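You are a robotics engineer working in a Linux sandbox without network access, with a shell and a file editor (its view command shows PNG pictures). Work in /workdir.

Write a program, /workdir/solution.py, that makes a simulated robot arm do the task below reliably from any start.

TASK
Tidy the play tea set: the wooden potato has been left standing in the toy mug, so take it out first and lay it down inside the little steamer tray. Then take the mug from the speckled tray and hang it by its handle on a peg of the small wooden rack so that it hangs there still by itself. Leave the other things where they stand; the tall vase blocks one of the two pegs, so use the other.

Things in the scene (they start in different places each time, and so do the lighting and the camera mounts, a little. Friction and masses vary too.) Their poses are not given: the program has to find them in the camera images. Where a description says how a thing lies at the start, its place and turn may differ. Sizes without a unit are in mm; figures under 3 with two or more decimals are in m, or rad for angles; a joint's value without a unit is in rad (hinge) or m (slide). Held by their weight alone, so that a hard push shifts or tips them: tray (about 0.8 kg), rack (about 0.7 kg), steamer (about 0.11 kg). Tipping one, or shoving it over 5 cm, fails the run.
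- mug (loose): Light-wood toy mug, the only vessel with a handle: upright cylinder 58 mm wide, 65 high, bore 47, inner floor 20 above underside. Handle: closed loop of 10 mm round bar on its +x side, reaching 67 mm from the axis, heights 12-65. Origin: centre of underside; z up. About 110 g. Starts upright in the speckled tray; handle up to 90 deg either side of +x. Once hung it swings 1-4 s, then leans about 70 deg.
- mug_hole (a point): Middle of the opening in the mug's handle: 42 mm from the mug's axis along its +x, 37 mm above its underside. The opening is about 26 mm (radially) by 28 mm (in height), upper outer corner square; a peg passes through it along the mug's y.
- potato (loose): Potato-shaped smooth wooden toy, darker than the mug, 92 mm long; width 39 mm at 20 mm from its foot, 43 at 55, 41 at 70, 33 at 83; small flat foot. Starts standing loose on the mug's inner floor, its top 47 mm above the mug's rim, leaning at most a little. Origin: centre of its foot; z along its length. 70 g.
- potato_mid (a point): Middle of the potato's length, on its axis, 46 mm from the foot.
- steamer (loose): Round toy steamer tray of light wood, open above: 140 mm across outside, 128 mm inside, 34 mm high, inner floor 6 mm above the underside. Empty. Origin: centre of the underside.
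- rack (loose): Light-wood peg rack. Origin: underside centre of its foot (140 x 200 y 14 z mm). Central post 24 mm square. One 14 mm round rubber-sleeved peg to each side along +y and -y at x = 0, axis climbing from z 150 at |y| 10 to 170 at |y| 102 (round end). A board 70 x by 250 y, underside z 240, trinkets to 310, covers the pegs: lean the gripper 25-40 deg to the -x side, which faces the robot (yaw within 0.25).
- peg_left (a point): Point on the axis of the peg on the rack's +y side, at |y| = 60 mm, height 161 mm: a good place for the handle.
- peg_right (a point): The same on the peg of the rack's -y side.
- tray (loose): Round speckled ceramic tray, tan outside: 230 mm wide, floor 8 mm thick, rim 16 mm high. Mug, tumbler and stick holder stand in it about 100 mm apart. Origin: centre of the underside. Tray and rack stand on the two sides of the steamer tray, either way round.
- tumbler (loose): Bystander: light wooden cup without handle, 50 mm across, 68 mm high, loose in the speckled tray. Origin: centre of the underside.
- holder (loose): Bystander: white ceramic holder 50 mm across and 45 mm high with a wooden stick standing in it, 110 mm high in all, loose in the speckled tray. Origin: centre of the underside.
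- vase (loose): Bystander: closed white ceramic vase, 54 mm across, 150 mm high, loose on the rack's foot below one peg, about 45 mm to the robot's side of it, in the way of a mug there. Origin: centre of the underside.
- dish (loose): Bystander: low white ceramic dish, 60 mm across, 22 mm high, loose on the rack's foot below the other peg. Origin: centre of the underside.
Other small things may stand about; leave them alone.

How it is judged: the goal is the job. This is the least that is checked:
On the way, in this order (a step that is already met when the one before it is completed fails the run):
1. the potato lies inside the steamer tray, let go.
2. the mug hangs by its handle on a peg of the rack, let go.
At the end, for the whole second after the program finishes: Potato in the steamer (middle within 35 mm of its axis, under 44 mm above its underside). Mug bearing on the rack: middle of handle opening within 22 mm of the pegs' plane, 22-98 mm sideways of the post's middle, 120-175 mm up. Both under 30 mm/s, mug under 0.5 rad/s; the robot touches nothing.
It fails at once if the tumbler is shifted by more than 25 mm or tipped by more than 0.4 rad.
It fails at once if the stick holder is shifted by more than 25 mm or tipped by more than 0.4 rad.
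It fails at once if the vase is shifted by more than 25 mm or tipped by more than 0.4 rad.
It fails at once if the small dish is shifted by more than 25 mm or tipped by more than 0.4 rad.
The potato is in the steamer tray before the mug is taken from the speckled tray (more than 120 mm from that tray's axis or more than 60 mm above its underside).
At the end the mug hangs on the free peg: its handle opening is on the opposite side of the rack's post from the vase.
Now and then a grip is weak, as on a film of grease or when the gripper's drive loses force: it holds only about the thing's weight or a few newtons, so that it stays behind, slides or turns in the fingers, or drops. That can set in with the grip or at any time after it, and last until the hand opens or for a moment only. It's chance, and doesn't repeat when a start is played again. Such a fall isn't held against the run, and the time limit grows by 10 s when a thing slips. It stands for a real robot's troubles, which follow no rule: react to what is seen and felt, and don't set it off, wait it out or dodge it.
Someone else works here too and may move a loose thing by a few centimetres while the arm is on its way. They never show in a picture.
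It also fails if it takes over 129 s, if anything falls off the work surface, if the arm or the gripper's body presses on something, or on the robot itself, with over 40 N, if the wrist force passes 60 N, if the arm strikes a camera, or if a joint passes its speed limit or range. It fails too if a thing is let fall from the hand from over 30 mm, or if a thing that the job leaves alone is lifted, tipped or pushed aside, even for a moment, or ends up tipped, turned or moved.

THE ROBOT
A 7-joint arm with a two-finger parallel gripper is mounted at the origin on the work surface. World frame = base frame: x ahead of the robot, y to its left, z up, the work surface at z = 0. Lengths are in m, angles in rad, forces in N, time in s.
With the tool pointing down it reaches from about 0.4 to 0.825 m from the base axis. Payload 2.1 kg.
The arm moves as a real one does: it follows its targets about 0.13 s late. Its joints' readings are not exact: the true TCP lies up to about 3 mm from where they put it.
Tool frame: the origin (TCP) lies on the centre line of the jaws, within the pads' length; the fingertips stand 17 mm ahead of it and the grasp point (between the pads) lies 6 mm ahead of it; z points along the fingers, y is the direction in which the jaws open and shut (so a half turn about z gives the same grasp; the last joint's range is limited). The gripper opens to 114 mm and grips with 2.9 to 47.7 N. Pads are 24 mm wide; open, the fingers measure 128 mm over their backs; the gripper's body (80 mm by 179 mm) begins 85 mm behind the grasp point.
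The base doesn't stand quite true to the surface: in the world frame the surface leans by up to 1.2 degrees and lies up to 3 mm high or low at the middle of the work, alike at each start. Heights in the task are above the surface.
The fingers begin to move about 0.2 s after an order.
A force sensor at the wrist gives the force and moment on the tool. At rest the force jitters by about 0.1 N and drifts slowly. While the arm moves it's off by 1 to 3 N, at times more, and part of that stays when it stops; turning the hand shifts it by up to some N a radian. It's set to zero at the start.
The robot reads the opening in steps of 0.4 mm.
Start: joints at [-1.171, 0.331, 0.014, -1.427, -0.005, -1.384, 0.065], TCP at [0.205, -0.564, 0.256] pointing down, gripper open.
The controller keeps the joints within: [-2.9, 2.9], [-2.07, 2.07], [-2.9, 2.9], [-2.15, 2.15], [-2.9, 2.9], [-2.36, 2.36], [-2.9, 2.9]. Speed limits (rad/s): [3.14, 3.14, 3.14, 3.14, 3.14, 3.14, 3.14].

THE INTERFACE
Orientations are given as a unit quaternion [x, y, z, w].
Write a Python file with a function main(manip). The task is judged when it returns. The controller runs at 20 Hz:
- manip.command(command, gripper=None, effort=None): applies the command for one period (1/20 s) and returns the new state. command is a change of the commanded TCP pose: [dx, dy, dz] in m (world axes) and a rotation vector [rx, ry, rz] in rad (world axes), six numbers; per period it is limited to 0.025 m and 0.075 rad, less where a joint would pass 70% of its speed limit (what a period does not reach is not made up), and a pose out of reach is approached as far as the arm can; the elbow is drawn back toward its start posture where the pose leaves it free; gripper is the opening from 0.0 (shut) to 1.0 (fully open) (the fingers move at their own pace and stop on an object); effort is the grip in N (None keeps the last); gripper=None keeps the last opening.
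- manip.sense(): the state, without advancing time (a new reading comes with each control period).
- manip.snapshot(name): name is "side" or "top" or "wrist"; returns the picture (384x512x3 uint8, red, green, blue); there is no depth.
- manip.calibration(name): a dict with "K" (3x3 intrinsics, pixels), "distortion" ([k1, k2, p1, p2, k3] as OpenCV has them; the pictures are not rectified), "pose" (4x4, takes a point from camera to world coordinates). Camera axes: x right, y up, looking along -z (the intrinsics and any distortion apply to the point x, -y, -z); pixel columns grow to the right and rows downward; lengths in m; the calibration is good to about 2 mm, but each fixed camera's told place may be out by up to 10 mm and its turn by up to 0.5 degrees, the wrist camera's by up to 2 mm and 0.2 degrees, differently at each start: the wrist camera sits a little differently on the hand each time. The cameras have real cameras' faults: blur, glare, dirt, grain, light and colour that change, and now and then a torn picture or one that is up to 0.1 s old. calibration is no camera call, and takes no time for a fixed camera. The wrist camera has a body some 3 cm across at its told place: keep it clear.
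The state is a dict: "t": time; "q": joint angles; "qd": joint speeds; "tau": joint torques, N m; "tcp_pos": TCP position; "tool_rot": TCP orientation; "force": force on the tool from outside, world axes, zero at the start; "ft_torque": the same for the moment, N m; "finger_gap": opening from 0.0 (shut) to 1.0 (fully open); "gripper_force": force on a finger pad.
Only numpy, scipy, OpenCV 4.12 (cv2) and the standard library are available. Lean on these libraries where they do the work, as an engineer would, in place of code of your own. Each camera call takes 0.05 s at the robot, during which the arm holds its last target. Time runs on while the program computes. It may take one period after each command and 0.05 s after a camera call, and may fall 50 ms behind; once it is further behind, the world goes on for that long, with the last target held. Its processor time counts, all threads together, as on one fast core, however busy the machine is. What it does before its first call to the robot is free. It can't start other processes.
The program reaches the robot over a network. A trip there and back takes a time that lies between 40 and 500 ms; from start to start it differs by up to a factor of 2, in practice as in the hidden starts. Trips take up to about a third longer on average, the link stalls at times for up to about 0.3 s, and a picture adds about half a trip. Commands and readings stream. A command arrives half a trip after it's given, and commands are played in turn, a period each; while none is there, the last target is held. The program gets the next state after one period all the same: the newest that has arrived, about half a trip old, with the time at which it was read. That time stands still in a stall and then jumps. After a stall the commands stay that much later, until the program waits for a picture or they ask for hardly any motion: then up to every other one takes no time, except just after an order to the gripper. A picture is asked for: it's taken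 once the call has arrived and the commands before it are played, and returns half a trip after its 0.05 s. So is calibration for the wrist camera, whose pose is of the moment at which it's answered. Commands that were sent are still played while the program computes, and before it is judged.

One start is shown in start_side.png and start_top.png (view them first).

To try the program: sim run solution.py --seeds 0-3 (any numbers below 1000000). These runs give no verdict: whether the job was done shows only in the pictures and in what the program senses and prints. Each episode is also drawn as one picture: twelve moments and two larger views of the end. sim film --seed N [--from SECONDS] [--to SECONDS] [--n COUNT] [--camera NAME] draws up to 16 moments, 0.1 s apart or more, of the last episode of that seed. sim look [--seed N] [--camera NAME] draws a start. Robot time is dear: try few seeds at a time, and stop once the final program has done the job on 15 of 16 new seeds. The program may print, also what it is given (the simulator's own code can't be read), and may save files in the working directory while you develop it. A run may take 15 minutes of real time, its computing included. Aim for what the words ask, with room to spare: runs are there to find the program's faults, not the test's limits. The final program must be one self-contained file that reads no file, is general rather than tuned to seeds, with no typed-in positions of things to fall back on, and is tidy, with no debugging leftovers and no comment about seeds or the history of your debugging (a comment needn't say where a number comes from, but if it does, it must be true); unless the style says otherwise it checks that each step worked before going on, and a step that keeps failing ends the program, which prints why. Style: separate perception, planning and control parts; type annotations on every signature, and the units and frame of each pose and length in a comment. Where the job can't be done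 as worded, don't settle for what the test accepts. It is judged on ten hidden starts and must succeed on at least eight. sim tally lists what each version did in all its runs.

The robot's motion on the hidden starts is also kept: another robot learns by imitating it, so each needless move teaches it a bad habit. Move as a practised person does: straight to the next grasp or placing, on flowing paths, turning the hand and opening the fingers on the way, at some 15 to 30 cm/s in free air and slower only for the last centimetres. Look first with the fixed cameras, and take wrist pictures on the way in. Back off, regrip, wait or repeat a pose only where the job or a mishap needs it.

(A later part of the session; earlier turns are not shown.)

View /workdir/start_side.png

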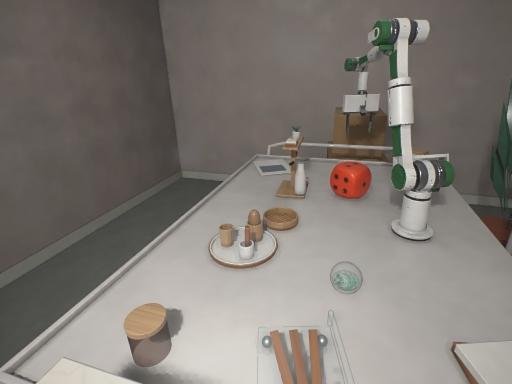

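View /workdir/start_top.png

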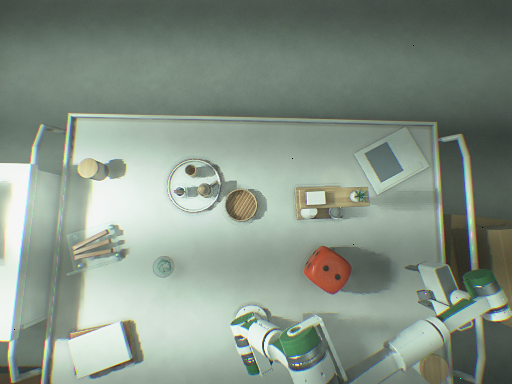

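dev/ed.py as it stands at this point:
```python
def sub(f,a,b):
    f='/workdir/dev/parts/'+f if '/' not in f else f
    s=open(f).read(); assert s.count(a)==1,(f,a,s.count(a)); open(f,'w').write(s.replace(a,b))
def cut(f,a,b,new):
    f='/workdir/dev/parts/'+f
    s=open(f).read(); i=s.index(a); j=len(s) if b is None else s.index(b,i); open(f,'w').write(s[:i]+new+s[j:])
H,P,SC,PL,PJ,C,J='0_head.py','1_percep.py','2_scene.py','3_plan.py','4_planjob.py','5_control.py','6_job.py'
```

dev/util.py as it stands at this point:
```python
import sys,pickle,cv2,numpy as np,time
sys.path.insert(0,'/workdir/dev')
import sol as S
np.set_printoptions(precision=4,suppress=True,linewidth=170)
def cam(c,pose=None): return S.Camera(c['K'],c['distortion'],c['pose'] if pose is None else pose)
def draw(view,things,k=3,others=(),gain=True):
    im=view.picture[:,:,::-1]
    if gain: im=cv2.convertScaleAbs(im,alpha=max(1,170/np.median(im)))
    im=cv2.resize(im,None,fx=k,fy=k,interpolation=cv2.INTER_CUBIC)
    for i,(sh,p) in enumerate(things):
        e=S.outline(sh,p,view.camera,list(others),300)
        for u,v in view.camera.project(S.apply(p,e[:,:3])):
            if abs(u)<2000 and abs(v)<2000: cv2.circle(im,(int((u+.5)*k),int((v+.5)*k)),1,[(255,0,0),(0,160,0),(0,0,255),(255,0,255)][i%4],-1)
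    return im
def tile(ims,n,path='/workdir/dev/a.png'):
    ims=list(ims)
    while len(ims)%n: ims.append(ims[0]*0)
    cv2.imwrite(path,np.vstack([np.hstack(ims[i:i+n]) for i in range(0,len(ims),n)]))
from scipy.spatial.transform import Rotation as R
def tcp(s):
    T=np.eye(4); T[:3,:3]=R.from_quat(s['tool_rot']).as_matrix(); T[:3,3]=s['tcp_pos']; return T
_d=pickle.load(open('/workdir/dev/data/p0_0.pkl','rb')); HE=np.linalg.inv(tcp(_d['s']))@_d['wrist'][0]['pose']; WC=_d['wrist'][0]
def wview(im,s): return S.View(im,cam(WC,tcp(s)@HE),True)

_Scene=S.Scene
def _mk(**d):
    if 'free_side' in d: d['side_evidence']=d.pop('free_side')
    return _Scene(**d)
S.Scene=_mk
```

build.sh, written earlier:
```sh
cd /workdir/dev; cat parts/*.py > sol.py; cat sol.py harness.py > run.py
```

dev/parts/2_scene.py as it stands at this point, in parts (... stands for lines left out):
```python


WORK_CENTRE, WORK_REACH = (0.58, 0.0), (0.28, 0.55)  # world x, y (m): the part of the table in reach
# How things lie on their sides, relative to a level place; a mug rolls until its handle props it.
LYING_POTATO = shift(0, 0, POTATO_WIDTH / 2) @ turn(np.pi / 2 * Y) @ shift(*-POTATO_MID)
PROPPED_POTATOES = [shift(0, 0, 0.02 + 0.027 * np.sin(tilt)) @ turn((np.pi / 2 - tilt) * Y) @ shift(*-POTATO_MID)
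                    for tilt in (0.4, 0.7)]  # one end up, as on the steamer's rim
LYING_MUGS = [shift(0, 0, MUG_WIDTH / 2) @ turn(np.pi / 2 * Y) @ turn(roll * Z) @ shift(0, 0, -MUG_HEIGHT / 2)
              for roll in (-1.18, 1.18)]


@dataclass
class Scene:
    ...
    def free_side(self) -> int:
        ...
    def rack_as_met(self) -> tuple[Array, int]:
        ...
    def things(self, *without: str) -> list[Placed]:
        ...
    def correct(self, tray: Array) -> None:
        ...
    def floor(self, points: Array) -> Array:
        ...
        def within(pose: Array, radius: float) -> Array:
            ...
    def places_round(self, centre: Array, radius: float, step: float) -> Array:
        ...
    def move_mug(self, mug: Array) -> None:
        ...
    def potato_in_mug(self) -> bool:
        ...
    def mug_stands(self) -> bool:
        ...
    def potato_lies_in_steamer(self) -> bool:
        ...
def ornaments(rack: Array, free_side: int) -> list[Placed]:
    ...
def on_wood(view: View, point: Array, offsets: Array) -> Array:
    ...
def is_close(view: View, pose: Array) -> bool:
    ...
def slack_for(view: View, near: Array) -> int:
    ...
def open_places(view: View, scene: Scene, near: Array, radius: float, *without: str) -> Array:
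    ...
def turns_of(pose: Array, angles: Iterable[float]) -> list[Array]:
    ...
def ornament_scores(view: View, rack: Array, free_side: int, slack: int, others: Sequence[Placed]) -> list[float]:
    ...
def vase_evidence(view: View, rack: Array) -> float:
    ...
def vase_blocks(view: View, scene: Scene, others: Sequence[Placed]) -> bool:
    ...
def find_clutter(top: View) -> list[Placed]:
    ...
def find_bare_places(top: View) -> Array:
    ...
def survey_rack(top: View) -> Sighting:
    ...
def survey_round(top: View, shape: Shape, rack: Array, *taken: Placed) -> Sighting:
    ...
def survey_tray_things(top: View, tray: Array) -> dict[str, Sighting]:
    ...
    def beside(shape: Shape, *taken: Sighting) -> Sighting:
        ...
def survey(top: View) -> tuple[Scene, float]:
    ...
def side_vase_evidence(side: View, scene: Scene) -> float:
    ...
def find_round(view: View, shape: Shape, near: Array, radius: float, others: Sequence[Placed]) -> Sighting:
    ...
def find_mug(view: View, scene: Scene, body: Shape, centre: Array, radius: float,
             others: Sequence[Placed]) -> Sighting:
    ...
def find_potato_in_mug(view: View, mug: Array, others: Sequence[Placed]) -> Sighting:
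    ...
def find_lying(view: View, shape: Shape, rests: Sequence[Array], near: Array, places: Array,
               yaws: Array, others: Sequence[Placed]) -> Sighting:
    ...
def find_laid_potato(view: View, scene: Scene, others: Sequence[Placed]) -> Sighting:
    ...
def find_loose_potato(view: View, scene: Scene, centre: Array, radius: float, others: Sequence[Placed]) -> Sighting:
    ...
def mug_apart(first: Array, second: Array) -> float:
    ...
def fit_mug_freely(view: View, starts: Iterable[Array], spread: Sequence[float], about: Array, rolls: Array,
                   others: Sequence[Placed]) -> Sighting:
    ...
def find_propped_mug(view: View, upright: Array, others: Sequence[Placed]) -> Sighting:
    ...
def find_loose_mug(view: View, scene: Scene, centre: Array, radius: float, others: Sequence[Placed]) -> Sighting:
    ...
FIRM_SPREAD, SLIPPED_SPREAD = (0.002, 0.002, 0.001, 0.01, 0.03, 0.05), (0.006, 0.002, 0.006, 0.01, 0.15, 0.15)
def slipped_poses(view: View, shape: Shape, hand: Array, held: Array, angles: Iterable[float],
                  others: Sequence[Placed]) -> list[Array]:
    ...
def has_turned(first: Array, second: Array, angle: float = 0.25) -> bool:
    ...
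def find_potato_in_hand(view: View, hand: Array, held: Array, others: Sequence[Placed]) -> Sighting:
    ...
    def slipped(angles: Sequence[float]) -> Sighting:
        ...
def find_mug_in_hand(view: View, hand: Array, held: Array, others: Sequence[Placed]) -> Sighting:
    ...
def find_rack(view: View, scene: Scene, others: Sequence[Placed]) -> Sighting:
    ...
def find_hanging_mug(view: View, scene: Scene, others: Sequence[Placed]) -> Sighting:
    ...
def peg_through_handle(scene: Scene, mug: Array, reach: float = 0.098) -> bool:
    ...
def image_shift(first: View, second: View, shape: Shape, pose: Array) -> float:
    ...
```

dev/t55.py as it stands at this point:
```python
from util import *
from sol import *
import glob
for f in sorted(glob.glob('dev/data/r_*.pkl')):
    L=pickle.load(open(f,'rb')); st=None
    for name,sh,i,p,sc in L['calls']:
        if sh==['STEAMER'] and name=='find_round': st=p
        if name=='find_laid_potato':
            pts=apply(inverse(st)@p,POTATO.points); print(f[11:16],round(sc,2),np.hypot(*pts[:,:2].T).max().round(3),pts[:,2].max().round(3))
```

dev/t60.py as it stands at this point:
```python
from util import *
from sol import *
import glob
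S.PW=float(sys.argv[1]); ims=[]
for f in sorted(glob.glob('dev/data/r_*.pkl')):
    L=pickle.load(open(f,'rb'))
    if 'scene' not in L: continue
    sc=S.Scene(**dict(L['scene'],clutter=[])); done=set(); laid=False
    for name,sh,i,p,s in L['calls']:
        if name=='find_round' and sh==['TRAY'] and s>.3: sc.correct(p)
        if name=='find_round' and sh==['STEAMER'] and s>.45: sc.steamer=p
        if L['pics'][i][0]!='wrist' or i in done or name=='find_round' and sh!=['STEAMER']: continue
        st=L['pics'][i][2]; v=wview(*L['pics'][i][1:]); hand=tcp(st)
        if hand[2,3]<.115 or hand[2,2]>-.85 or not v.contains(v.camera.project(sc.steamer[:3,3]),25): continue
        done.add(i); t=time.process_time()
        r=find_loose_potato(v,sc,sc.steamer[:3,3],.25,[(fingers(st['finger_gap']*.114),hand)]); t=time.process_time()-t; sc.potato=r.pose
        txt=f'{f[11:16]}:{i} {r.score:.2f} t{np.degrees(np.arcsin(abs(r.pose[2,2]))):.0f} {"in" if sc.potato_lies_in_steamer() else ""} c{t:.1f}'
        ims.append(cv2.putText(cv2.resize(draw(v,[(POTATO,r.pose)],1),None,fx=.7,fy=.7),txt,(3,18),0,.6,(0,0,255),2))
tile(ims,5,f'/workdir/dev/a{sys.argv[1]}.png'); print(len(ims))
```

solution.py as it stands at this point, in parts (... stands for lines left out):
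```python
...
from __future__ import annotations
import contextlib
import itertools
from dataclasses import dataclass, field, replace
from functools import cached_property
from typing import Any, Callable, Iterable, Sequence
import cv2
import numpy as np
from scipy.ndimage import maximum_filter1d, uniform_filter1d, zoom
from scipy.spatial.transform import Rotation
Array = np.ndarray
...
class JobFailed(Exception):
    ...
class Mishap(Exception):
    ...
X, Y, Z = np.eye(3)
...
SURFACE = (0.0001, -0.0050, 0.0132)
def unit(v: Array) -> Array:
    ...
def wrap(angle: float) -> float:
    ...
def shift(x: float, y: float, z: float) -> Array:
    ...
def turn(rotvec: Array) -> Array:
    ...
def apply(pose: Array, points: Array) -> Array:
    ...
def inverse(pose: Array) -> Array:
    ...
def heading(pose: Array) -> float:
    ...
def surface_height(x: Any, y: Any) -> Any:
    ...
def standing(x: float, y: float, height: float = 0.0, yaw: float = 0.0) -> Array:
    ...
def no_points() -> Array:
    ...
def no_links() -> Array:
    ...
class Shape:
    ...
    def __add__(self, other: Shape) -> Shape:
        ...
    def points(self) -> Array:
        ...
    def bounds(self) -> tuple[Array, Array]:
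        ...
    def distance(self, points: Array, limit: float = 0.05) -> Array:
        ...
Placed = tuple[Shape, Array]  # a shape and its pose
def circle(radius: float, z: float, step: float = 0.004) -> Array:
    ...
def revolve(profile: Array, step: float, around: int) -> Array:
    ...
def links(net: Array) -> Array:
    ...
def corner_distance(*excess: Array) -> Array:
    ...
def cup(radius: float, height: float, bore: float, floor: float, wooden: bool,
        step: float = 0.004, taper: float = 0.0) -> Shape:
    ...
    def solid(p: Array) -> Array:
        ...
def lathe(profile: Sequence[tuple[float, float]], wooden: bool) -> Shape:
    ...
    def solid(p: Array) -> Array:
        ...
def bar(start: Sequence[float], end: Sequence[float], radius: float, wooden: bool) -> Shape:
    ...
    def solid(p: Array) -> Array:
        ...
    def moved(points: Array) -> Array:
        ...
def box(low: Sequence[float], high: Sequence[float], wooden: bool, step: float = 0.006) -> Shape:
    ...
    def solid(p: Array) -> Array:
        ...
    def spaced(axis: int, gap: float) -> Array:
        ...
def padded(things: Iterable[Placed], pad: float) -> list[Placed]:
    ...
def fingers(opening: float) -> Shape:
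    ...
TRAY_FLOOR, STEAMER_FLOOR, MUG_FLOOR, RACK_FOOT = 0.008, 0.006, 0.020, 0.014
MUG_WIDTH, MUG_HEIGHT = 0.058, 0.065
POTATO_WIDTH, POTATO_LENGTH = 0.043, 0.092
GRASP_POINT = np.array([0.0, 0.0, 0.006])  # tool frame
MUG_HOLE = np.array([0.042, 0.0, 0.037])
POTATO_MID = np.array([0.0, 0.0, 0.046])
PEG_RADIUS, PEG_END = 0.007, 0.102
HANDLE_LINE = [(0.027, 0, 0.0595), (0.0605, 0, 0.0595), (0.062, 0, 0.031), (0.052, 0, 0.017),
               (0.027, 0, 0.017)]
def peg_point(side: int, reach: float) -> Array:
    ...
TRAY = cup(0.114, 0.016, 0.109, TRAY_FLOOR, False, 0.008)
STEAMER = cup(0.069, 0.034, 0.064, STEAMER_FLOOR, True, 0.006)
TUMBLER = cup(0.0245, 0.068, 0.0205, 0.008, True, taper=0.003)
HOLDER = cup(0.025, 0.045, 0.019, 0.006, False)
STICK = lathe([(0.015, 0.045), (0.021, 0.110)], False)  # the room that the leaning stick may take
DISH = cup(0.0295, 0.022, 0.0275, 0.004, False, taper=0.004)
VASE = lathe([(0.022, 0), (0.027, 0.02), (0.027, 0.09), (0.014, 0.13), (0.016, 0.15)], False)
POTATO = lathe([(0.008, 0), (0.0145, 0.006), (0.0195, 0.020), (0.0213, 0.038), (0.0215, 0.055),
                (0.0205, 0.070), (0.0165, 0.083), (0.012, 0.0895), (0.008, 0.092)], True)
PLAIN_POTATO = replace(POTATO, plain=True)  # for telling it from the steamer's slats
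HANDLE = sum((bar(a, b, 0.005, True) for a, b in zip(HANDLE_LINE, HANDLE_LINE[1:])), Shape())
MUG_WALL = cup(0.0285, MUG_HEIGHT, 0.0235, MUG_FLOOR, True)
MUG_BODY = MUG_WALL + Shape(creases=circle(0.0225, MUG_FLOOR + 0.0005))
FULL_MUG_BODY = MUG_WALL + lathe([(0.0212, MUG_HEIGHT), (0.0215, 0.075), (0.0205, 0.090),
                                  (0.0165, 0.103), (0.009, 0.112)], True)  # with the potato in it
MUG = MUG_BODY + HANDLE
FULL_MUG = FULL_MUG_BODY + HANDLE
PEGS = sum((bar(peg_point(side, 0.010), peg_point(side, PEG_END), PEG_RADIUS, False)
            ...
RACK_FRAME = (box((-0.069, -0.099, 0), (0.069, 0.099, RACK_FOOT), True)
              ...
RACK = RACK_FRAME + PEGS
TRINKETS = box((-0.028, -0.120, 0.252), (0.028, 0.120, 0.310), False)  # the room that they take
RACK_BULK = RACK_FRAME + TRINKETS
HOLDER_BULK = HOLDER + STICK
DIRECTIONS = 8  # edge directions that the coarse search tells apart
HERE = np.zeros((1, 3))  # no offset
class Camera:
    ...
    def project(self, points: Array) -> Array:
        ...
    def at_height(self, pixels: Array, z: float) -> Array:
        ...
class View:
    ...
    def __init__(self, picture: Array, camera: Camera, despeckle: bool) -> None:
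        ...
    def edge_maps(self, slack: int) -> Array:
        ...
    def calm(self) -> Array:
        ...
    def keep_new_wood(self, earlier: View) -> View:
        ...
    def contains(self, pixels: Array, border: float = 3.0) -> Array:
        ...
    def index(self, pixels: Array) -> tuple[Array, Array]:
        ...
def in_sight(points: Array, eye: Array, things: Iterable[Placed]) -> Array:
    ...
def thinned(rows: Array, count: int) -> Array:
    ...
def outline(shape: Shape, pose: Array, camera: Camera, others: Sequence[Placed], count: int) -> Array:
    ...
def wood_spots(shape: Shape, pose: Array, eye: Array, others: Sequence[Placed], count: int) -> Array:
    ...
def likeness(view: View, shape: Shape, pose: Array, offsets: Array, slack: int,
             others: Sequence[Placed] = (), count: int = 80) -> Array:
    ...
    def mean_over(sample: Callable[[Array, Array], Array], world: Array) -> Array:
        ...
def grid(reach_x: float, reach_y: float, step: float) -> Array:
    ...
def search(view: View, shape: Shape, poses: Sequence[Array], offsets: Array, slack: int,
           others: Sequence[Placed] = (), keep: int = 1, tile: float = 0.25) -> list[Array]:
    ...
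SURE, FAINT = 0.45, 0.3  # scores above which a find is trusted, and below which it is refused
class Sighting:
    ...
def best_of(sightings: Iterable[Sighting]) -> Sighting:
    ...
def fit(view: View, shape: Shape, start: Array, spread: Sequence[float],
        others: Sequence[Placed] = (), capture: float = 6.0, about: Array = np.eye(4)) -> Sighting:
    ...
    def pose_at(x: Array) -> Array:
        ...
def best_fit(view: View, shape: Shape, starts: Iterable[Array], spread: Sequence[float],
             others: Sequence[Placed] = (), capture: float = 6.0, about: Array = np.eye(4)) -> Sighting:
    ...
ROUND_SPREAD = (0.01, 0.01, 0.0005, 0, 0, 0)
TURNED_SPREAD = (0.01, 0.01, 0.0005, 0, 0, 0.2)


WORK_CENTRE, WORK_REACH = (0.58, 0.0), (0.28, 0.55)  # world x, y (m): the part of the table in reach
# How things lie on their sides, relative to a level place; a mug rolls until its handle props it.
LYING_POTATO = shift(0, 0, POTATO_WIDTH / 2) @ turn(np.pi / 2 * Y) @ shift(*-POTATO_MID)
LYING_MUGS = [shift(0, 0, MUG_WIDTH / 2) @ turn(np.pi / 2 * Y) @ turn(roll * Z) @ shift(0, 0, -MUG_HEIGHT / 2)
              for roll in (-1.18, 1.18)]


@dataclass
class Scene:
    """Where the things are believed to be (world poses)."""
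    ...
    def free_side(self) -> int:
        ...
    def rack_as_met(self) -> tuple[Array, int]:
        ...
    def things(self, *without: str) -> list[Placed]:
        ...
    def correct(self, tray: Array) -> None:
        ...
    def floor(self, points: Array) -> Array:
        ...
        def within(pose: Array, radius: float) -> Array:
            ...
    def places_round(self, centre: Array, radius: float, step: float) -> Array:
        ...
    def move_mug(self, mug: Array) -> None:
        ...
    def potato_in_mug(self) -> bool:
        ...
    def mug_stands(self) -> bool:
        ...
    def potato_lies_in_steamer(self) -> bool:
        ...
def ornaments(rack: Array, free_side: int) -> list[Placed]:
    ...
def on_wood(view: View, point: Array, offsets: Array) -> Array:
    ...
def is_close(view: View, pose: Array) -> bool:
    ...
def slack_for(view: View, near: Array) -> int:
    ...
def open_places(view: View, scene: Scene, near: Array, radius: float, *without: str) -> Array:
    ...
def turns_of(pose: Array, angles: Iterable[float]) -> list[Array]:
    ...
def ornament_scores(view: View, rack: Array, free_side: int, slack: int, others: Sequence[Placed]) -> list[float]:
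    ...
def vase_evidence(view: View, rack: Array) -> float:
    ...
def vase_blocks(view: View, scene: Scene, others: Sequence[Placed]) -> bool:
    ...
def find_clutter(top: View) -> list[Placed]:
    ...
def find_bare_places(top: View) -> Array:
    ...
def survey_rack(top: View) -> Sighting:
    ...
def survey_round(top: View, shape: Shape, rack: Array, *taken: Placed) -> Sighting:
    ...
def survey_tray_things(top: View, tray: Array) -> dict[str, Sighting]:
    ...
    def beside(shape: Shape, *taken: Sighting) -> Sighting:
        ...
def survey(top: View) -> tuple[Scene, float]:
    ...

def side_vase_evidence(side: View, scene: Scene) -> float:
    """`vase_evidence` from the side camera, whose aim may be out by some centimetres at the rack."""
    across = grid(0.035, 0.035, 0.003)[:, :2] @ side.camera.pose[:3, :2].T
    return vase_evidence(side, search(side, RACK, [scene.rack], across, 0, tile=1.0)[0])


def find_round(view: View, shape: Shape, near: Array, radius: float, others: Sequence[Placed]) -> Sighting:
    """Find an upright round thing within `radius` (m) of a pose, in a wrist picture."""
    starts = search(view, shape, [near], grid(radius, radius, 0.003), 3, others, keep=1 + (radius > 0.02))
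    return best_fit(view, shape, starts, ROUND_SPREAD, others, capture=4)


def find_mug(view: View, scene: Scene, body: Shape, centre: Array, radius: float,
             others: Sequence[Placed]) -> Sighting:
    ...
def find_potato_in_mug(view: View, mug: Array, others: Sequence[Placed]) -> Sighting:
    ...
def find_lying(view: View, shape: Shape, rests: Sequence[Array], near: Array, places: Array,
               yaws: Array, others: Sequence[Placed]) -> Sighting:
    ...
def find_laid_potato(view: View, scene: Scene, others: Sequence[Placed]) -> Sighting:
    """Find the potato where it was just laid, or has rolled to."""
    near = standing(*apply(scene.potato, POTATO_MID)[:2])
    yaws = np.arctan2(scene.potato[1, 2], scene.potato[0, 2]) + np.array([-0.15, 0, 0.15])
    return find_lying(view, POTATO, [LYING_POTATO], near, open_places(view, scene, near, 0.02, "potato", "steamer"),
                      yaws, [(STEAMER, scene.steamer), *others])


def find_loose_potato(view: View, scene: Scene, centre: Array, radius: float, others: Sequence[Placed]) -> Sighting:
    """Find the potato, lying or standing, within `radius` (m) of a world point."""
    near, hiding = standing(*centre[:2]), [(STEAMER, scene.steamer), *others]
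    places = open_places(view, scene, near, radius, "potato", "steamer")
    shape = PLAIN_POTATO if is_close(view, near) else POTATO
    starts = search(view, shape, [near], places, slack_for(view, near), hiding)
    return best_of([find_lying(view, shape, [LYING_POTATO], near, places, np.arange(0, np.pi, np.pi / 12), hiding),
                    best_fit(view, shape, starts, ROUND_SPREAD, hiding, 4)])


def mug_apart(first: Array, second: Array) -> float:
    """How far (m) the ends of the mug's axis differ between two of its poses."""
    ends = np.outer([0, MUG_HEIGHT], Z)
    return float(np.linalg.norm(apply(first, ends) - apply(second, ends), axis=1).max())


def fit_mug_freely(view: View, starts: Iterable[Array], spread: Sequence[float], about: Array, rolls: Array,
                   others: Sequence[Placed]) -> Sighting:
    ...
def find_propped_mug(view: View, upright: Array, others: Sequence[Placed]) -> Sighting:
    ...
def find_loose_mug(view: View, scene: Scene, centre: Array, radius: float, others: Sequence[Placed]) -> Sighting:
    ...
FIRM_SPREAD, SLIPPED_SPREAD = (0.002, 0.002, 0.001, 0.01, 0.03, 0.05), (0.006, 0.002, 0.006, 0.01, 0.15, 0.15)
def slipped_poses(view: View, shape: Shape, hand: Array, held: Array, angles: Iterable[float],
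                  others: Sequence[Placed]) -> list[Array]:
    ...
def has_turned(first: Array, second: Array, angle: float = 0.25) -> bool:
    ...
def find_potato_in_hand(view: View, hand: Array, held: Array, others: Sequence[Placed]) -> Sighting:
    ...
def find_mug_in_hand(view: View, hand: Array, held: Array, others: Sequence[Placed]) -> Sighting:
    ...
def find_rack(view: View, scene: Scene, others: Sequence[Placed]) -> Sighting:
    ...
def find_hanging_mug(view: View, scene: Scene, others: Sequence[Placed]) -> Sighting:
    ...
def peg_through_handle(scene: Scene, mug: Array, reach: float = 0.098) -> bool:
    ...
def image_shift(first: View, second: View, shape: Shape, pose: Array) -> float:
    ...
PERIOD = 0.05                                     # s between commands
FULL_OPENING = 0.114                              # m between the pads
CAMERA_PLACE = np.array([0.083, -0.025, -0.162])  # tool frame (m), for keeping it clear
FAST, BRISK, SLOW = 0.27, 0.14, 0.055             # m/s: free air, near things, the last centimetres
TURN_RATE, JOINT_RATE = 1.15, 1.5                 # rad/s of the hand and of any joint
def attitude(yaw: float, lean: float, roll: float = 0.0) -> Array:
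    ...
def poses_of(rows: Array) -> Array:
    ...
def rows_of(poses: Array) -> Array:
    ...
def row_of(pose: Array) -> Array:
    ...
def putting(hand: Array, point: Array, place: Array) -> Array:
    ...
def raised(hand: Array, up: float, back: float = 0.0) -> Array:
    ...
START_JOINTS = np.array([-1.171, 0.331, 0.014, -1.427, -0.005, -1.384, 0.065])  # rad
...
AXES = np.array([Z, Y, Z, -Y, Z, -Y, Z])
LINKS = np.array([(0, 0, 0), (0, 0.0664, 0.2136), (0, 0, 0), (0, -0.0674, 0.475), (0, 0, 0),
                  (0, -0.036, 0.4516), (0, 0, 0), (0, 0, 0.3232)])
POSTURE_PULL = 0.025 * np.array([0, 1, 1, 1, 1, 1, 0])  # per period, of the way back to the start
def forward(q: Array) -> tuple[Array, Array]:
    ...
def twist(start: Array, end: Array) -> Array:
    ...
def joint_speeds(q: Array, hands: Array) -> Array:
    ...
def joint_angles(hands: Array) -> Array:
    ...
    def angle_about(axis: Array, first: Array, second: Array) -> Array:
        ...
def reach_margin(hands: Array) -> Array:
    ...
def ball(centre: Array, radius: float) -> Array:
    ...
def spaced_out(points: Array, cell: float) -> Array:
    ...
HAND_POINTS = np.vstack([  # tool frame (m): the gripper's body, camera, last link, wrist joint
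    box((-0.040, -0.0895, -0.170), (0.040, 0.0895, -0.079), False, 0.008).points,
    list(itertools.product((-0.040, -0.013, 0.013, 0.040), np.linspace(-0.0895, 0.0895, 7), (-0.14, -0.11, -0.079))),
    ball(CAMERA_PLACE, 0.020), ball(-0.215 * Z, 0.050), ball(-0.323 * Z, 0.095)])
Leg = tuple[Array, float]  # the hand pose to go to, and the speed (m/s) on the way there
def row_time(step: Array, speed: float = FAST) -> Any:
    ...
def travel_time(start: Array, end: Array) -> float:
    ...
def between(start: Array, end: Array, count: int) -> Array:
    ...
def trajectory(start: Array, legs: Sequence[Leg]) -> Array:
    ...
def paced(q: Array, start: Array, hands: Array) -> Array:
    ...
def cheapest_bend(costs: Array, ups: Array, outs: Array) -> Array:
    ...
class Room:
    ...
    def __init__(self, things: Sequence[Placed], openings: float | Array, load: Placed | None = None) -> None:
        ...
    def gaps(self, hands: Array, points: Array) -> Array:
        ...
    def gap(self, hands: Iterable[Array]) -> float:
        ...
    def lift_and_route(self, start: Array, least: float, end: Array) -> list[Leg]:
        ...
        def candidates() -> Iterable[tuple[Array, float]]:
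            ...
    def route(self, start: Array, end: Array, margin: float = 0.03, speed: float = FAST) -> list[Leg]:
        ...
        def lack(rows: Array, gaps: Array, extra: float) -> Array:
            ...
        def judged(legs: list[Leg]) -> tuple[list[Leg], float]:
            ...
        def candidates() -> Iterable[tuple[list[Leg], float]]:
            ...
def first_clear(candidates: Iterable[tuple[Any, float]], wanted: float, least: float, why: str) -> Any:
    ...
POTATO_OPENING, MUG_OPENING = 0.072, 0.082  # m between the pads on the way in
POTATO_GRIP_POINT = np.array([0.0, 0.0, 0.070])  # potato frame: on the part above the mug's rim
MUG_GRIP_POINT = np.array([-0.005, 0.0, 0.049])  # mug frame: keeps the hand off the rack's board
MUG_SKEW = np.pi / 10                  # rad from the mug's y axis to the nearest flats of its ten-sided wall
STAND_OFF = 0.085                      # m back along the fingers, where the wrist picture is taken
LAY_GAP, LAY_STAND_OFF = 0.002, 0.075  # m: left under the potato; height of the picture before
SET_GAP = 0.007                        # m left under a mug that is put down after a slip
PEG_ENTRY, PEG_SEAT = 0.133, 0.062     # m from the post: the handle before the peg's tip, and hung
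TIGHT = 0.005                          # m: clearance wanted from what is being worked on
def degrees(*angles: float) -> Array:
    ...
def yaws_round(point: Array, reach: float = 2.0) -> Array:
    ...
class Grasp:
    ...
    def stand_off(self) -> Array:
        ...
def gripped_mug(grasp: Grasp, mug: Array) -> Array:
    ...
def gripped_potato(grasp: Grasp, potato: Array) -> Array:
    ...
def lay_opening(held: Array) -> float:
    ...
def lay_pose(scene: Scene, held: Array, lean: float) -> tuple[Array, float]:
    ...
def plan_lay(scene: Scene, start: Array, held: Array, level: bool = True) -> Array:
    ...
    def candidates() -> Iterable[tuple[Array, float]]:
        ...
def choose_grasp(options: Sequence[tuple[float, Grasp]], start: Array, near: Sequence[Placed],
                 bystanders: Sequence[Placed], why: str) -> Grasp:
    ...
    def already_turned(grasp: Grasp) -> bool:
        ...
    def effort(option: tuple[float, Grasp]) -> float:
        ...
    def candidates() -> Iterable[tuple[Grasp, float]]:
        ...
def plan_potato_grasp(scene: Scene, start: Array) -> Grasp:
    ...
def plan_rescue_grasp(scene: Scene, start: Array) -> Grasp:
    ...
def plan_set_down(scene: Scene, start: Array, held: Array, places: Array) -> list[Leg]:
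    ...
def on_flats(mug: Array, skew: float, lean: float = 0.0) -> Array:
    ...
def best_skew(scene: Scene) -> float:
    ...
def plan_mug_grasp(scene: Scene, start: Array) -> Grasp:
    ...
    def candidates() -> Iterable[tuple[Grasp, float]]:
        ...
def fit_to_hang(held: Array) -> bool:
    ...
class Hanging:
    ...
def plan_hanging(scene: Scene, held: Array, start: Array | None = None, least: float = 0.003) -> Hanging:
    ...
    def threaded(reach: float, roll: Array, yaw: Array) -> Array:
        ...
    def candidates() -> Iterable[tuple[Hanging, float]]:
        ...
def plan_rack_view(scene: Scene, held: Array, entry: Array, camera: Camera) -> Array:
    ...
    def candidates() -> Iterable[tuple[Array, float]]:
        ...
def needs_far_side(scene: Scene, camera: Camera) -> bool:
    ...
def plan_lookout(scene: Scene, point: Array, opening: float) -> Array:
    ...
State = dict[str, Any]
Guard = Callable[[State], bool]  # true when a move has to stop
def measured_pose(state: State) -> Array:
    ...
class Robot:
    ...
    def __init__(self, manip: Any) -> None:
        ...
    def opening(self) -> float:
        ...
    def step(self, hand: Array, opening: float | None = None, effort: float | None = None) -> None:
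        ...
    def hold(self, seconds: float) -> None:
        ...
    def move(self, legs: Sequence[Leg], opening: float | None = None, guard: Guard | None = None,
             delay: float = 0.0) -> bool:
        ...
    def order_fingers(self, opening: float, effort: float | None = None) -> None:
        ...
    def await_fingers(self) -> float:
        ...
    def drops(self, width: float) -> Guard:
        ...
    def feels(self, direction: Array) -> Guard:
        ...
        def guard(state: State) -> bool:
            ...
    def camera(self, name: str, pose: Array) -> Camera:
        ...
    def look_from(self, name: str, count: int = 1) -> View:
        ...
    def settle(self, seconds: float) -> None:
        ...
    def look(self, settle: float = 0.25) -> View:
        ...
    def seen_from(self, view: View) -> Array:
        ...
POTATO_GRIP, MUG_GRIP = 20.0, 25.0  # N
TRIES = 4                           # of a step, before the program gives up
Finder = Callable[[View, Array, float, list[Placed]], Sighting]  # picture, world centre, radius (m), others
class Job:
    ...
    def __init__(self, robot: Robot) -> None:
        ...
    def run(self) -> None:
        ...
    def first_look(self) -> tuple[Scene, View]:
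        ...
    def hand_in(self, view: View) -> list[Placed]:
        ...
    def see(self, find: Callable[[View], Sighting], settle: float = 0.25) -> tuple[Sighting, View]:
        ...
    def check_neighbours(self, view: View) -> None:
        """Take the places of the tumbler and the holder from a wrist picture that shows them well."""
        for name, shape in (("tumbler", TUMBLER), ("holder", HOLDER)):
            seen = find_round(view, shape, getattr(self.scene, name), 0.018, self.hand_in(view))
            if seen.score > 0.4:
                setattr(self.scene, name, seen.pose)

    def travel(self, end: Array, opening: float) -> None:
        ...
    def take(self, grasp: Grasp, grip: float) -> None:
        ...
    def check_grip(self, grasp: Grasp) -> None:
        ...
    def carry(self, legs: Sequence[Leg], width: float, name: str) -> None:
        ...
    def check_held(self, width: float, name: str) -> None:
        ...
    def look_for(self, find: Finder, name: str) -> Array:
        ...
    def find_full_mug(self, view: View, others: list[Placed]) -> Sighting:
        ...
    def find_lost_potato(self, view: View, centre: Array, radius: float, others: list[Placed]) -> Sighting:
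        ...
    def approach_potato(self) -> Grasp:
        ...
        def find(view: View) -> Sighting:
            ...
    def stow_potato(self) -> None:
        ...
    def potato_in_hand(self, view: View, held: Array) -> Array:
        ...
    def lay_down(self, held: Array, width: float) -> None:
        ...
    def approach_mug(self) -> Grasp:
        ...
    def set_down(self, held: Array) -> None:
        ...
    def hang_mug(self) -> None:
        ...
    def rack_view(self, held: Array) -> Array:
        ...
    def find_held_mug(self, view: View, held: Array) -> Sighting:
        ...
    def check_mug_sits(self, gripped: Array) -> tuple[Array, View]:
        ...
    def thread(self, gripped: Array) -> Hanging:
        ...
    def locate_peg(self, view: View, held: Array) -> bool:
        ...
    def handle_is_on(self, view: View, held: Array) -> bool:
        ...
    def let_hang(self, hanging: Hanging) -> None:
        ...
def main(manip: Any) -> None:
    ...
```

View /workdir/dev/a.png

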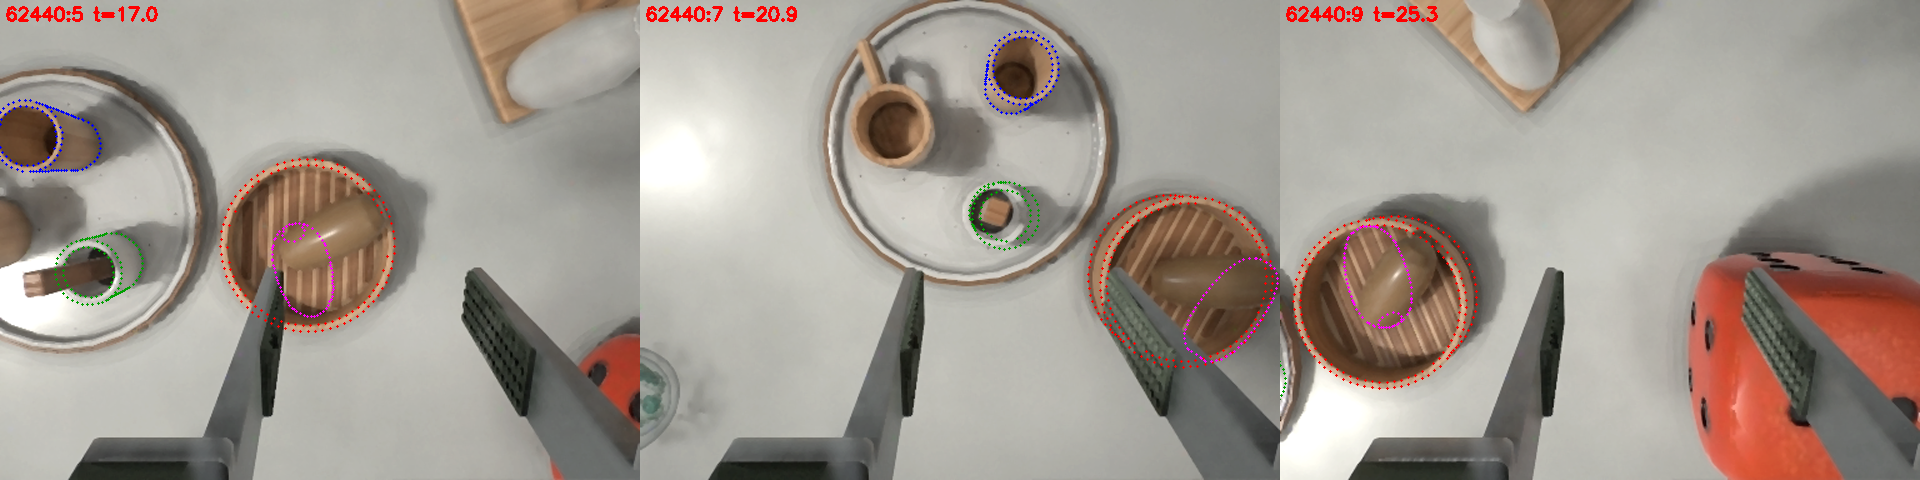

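```bash
cd /workdir/dev; python3 - <<'E'
from ed import *
cut(SC,"PROPPED_POTATOES = [","LYING_MUGS = [","")
cut(SC,"def find_loose_potato(","def mug_apart(",'''def rests_in_steamer() -> Array:
    """Poses in the steamer's frame at which the potato may rest: flat, or with one end up on the rim."""
    spine, poses = POTATO_MID + np.outer(np.linspace(-0.027, 0.027, 5), Z), []
    for tilt, yaw in itertools.product((0.0, 0.3, 0.45, 0.6), np.arange(0, 2 * np.pi, np.pi / 12)):
        rest = (shift(0, 0, STEAMER_FLOOR + 0.021 + 0.025 * np.sin(tilt)) @ turn(yaw * Z)
                @ turn((np.pi / 2 - tilt) * Y) @ shift(*-POTATO_MID))
        offsets = grid(0.045, 0.045, 0.003) * [1, 1, 0]
        x, y, z = np.moveaxis(apply(rest, spine) + offsets[:, None], 2, 0)
        from_wall = corner_distance(0.064 - np.hypot(x, y), z - 0.034) - 0.019
        fits = from_wall.min(axis=1) > -0.002
        poses += [shift(*offset) @ rest for offset in offsets[fits & ((from_wall[:, -1] < 0.004) | (tilt == 0))]]
    return np.array(poses)


RESTS_IN_STEAMER = rests_in_steamer()


def find_potato_in_steamer(view: View, steamer: Array, others: Sequence[Placed]) -> Sighting:
    """Find the potato in a wrist picture of the steamer from above. Its outline may hardly show
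    there, so it is sought as a smooth patch with the slats' lines all round."""
    camera = view.camera
    floor = apply(steamer, grid(0.055, 0.055, 0.005) + STEAMER_FLOOR * Z)
    shown = view.contains(camera.project(floor)) & in_sight(floor, camera.pose[:3, 3], others)
    if shown.mean() < 0.7:
        return best_of([])
    pixel = np.linalg.norm((camera.pose - steamer)[:3, 3]) / camera.matrix[0, 0]  # m
    lines = cv2.GaussianBlur(np.hypot(view.dx[..., 0], view.dy[..., 0]), (0, 0), BL / pixel)
    smooth = view.wood * np.clip(GA - GA * lines / np.percentile(lines[view.index(camera.project(floor[shown]))], 75), 0, 1)
    angles = np.linspace(0, 2 * np.pi, 24, endpoint=False)
    oval = np.column_stack([0 * angles, 0.022 * np.cos(angles), 0.046 * np.sin(angles)])
    points = POTATO_MID + np.array([0.45 * oval, 0.8 * oval, oval + 0.004 * unit(oval)])  # two rings on it, one round it
    poses = steamer @ RESTS_IN_STEAMER
    world = np.einsum("nij,rkj->nrki", poses[:, :3, :3], points) + poses[:, None, None, :3, 3]
    scores = smooth[view.index(camera.project(world))].mean(axis=2) @ [0.5, 0.5, -0.7]
    return Sighting(poses[np.argmax(scores)], float(scores.max()))


BL, GA = 0.0015, 1.3


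def find_loose_potato(view: View, scene: Scene, centre: Array, radius: float, others: Sequence[Placed]) -> Sighting:
    """Find the potato, lying or standing, within `radius` (m) of a world point."""
    near, hiding = standing(*centre[:2]), [(STEAMER, scene.steamer), *others]
    places = open_places(view, scene, near, radius, "potato", "steamer")
    shape = PLAIN_POTATO if is_close(view, near) else POTATO
    starts = search(view, shape, [near], places, slack_for(view, near), hiding)
    return best_of([find_lying(view, shape, [LYING_POTATO], near, places, np.arange(0, np.pi, np.pi / 12), hiding),
                    best_fit(view, shape, starts, ROUND_SPREAD, hiding, 4)])


''')
E
sh build.sh; cat > t62.py <<'E'
from util import *
from sol import *
import glob
S.BL=float(sys.argv[1]); S.GA=float(sys.argv[2]); ims=[]; print(len(RESTS_IN_STEAMER))
for f in sorted(glob.glob('dev/data/r_*.pkl')):
    L=pickle.load(open(f,'rb')); ss=[c for c in L['calls'] if c[0]=='find_round' and c[1]==['STEAMER'] and c[4]>.45]
    if not ss: continue
    for i,(n,im,st) in enumerate(L['pics']):
        if n!='wrist' or i<ss[0][2]: continue
        stm=[c for c in ss if c[2]<=i][-1][3]; hand=tcp(st); gap=st['finger_gap']*.114
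        if hand[2,2]>-.8 or .05<gap<.06 or hand[2,3]<.09: continue
        v=wview(im,st); oth=[(fingers(gap),hand)]+([(RACK_BULK,L['scene']['rack'])] if 'scene' in L else []); t=time.process_time()
        r=find_potato_in_steamer(v,stm,oth); t=time.process_time()-t
        if r.score==0: continue
        u,w=np.clip(v.camera.project(stm[:3,3]).astype(int),110,[402,274])
        ims.append(cv2.putText(draw(v,[(POTATO,r.pose)],1)[w-110:w+110,u-110:u+110].copy(),f'{f[11:16]}:{i} {r.score:.2f} t{np.degrees(np.arcsin(abs(r.pose[2,2]))):.0f}',(3,18),0,.6,(0,0,255),2))
tile(ims,7); print(t)
E
cd ..; python3 dev/t62.py 0.0015 1.3
```

View /workdir/dev/a.png

```text
11740
0.0039768220000002685
```

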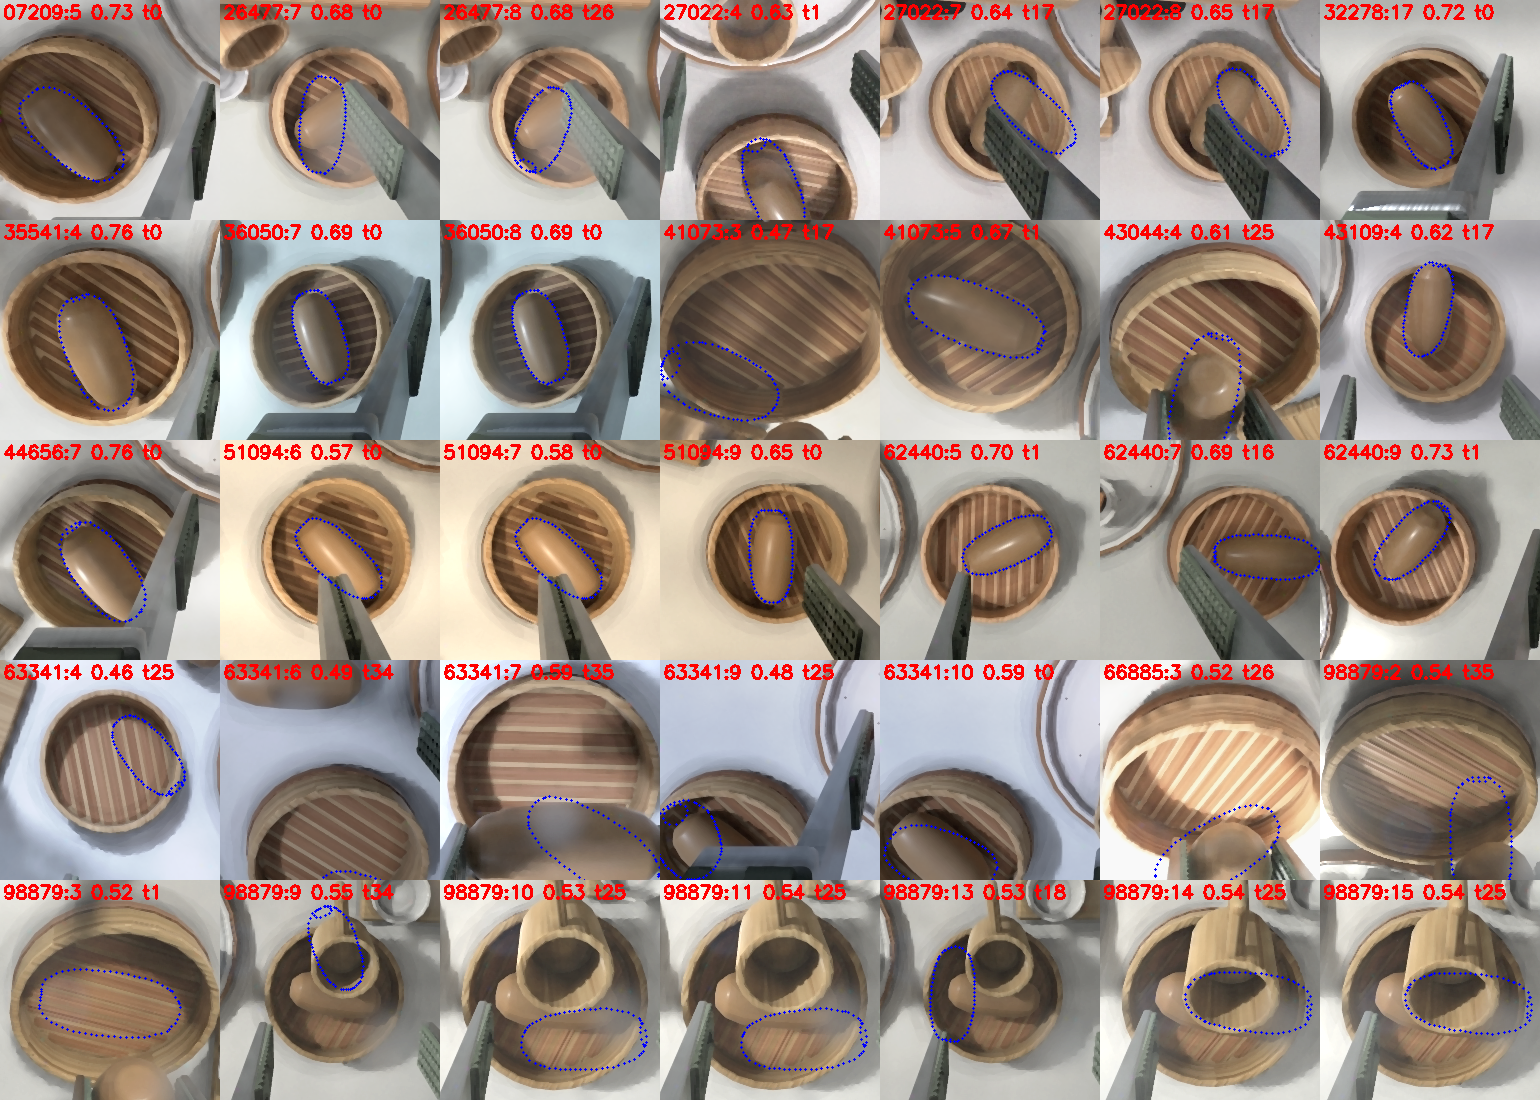

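```bash
cd /workdir; cat > dev/t63.py <<'E'
from util import *
from sol import *
TR='07209:5 32278:17 35541:4 36050:7 41073:5 43109:4 44656:7 51094:6 51094:9 62440:5 62440:7 62440:9'.split(); FA='41073:3 63341:4 63341:6 98879:3 74829:2 32278:2 81723:3 60491:4 04461:2 15481:3 56664:3'.split(); C=[]
for k in TR+FA:
    tag,i=k.split(':'); i=int(i); L=pickle.load(open(f'dev/data/r_{tag}.pkl','rb')); ss=[c[3] for c in L['calls'] if c[0]=='find_round' and c[1]==['STEAMER'] and c[4]>.45 and c[2]<=i]
    n,im,st=L['pics'][i]; v=wview(im,st); oth=[(fingers(st['finger_gap']*.114),tcp(st))]
    C.append((v,ss[-1] if ss else find_round(v,STEAMER,L['scene']['steamer'],.06,oth).pose,oth))
for bl in (.0015,.0025,.0035)[int(sys.argv[1]):][:1]:
  for ga in (1.0,1.3):
    S.BL,S.GA=bl,ga; t=time.process_time(); r=[find_potato_in_steamer(*c) for c in C]; t=(time.process_time()-t)/len(C)
    print(bl,ga,np.array([x.score for x in r[:12]]).round(2),np.array([x.score for x in r[12:]]).round(2),[int(np.degrees(np.arcsin(abs(x.pose[2,2])))) for x in r[:12]],round(t,2))
E
for k in 0 1 2; do python3 dev/t63.py $k & done; wait
```

```text
0.0035 1.0 [0.6  0.6  0.65 0.56 0.52 0.47 0.6  0.44 0.47 0.5  0.52 0.55] [0.3  0.27 0.31 0.38 0.37 0.   0.37 0.32 0.36 0.33 0.35] [0, 0, 0, 0, 0, 16, 0, 0, 0, 0, 16, 0] 0.14
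0.0035 1.3 [0.75 0.75 0.79 0.7  0.67 0.61 0.75 0.57 0.61 0.65 0.67 0.7 ] [0.39 0.35 0.4  0.48 0.49 0.   0.48 0.41 0.47 0.42 0.45] [0, 0, 0, 0, 0, 16, 0, 0, 0, 0, 16, 0] 0.23
0.0025 1.0 [0.6  0.61 0.67 0.57 0.55 0.49 0.63 0.44 0.48 0.53 0.54 0.57] [0.32 0.31 0.35 0.4  0.4  0.   0.39 0.31 0.37 0.35 0.37] [0, 0, 0, 0, 0, 16, 0, 0, 0, 0, 16, 0] 0.18
0.0025 1.3 [0.74 0.76 0.78 0.7  0.69 0.64 0.76 0.57 0.62 0.68 0.68 0.73] [0.41 0.4  0.45 0.5  0.52 0.   0.5  0.4  0.47 0.45 0.47] [0, 0, 0, 0, 0, 16, 0, 0, 0, 0, 16, 0] 0.23
0.0015 1.0 [0.61 0.58 0.66 0.57 0.54 0.48 0.63 0.44 0.51 0.55 0.56 0.58] [0.36 0.36 0.4  0.42 0.43 0.   0.41 0.35 0.39 0.39 0.39] [0, 0, 0, 0, 0, 16, 0, 0, 0, 0, 16, 0] 0.19
0.0015 1.3 [0.73 0.72 0.76 0.69 0.67 0.62 0.76 0.57 0.65 0.7  0.69 0.73] [0.47 0.46 0.49 0.52 0.55 0.   0.52 0.45 0.48 0.49 0.49] [0, 0, 0, 0, 0, 16, 0, 0, 0, 0, 16, 0] 0.24
```

```bash
cd /workdir/dev; python3 - <<'E'
from ed import *
cut(SC,"def find_potato_in_steamer(","def mug_apart(",'''def find_potato_in_steamer(view: View, steamer: Array, others: Sequence[Placed]) -> Sighting:
    """Find the potato in a wrist picture of the steamer; the score is zero if the floor is mostly hidden.
    The potato's outline may hardly show there, so it is sought as a smooth patch with slats all round."""
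    camera = view.camera
    floor = apply(steamer, grid(0.055, 0.055, 0.005) + STEAMER_FLOOR * Z)
    shown = view.contains(camera.project(floor)) & in_sight(floor, camera.pose[:3, 3], others)
    if shown.mean() < 0.6:
        return best_of([])
    pixel = np.linalg.norm((camera.pose - steamer)[:3, 3]) / camera.matrix[0, 0]  # m
    lines = cv2.GaussianBlur(np.hypot(view.dx[..., 0], view.dy[..., 0]), (0, 0), 0.0035 / pixel)
    on_slats = np.percentile(lines[view.index(camera.project(floor[shown]))], 75)
    smooth = view.wood * np.maximum(1 - lines / on_slats, 0)
    angles = np.linspace(0, 2 * np.pi, 24, endpoint=False)
    oval = np.column_stack([0 * angles, POTATO_WIDTH * np.cos(angles), POTATO_LENGTH * np.sin(angles)]) / 2
    rings = POTATO_MID + np.array([0.45 * oval, 0.8 * oval, oval + 0.004 * unit(oval)])  # two on it, one round it
    poses = steamer @ RESTS_IN_STEAMER
    world = np.einsum("nij,rkj->nrki", poses[:, :3, :3], rings) + poses[:, None, None, :3, 3]
    scores = smooth[view.index(camera.project(world))].mean(axis=2) @ [0.5, 0.5, -0.7]
    return Sighting(poses[np.argmax(scores)], float(scores.max()))


def find_loose_potato(view: View, scene: Scene, centre: Array, radius: float, others: Sequence[Placed]) -> Sighting:
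    """Find the potato in the steamer, or lying or standing within `radius` (m) of a world point."""
    near, hiding = standing(*centre[:2]), [(STEAMER, scene.steamer), *others]
    places = open_places(view, scene, near, radius, "potato", "steamer")
    shape = PLAIN_POTATO if is_close(view, near) else POTATO
    inside = find_potato_in_steamer(view, scene.steamer, others) if is_close(view, near) else best_of([])
    if inside.score > 0:
        places = places[np.linalg.norm(places + (near - scene.steamer)[:3, 3], axis=1) > 0.06]
    starts = search(view, shape, [near], places, slack_for(view, near), hiding)
    return best_of([inside if inside.score > SURE - 0.04 else best_of([]),
                    find_lying(view, shape, [LYING_POTATO], near, places, np.arange(0, np.pi, np.pi / 12), hiding),
                    best_fit(view, shape, starts, ROUND_SPREAD, hiding, 4)])


''')
E
sh build.sh; awk 'length>120' sol.py; cd ..; python3 dev/t61.py s 0; echo "[(1,38,5,0.8)]" > dev/fault.txt; sim run dev/run.py --seeds 301; echo "[]" > dev/fault.txt
```

```text
['s', '0'] 62440:5 0.50 t1 in | 62440:7 0.52 t16 in | 62440:9 0.55 t1 in | 43109:4 0.48 t17  | 07209:5 0.60 t0 in | 32278:2 0.26 t1 in | 32278:17 0.60 t0 in | 35541:4 0.64 t0 in | 36050:7 0.55 t0 in | 51094:9 0.48 t0 in | 44656:7 0.60 t0 in | 81723:3 0.42 t1  | 63341:4 0.31 t1  | 63341:6 0.72 t1  | 74829:2 0.29 t89 
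seed 301: ran (40.13 s, 3.14 s of it while the program computed)
  peaks (forces smoothed over 0.04 s; joint_speed as a share of its limit): {'wrist_N': 2.51, 'joint_speed': 0.5}; upsets: ['steamer was moved 23 mm at 5.0 s']
  printed:
      survey 0.31 side -0.15 steamer=[418. -75.]/0.00 mug=[486. 191.]/0.62 rack=[ 592. -325.]/0.22 cpu=1.37
        0.0 side_vase_evidence -0.11
        5.8 roundTRAY #2 s=0.76 p=[496 153   0] h=0.00
        5.8 mugFULL_MUG_BODY #2 s=0.58 p=[488 210   8] h=0.61
        5.8 potato_in_mug #2 s=0.64 p=[488 210  28] h=0.61
            lay [-87.  -0.  45.] cpu=0.05
            grip 41.9 19.9 off [-0.3 -0.3 -0.1]
       FAULT 0.8
       11.6 roundSTEAMER #3 s=0.72 p=[438 -45  -2] h=0.00
    Try 1 to lay the potato in the steamer: the potato slipped out of the fingers.
       11.6 loose_potato #4 s=0.24 p=[ 435 -250   16] h=1.96 z=[ 1.   -0.02 -0.01] cpu=0.5
       16.0 roundSTEAMER #5 s=0.78 p=[434 -44  -3] h=0.00
       16.0 loose_potato #5 s=0.55 p=[409 -23  25] h=1.93 z=[ 0.5  -0.87 -0.01] cpu=0.7
            hang [ -3. -42.] cpu=0.03
       19.0 loose_mug #6 s=0.67 p=[488 210   8] h=0.60
            hang [ -3. -42.] cpu=0.04
       21.5 plan_rack_view cpu=0.16
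            grip 56.7 25.0 off [-0.5 -0.6 -0.2]
       26.2 mug_in_hand s=0.60 apart=2.2 z=[ 0.01 -0.   -1.  ] cpu=0.1
       26.2 rack #7 s=0.65 p=[ 588 -310   -7] h=0.23
            hang [ -3. -42.] cpu=0.02
       29.7 mug_in_hand s=0.63 apart=0.2 z=[ 0.01  0.   -1.  ] cpu=0.1
       29.7 rack #8 s=0.67 p=[ 589 -312   -8] h=0.22
       31.9 hanging_mug #9 s=0.53 p=[ 620 -359   84] h=0.74 z=[-0.73 -0.5   0.45]
       31.9 hanging_mug #10 s=0.64 p=[ 623 -350   86] h=0.54 z=[-0.76 -0.54  0.36]
       31.9 hanging_mug #11 s=0.66 p=[ 623 -351   87] h=0.55 z=[-0.77 -0.53  0.36]
       31.9 image_shift 7.58
       31.9 hanging_mug #12 s=0.68 p=[ 619 -355   86] h=0.64 z=[-0.74 -0.51  0.44]
       31.9 image_shift 3.85
       31.9 hanging_mug #13 s=0.66 p=[ 620 -354   86] h=0.63 z=[-0.74 -0.52  0.42]
       31.9 image_shift 3.04
       31.9 hanging_mug #14 s=0.67 p=[ 620 -354   86] h=0.62 z=[-0.74 -0.52  0.42]
       31.9 image_shift 0.82
       31.9 hanging_mug #15 s=0.67 p=[ 620 -354   86] h=0.62 z=[-0.74 -0.52  0.42]
       31.9 image_shift 0.18
       31.9 image_shift 0.22
    The potato lies in the steamer and the mug hangs still on the free peg.
    log 62440
seed 301 drawn, picture: /workdir/pics/film_58_301.png
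1 run
```

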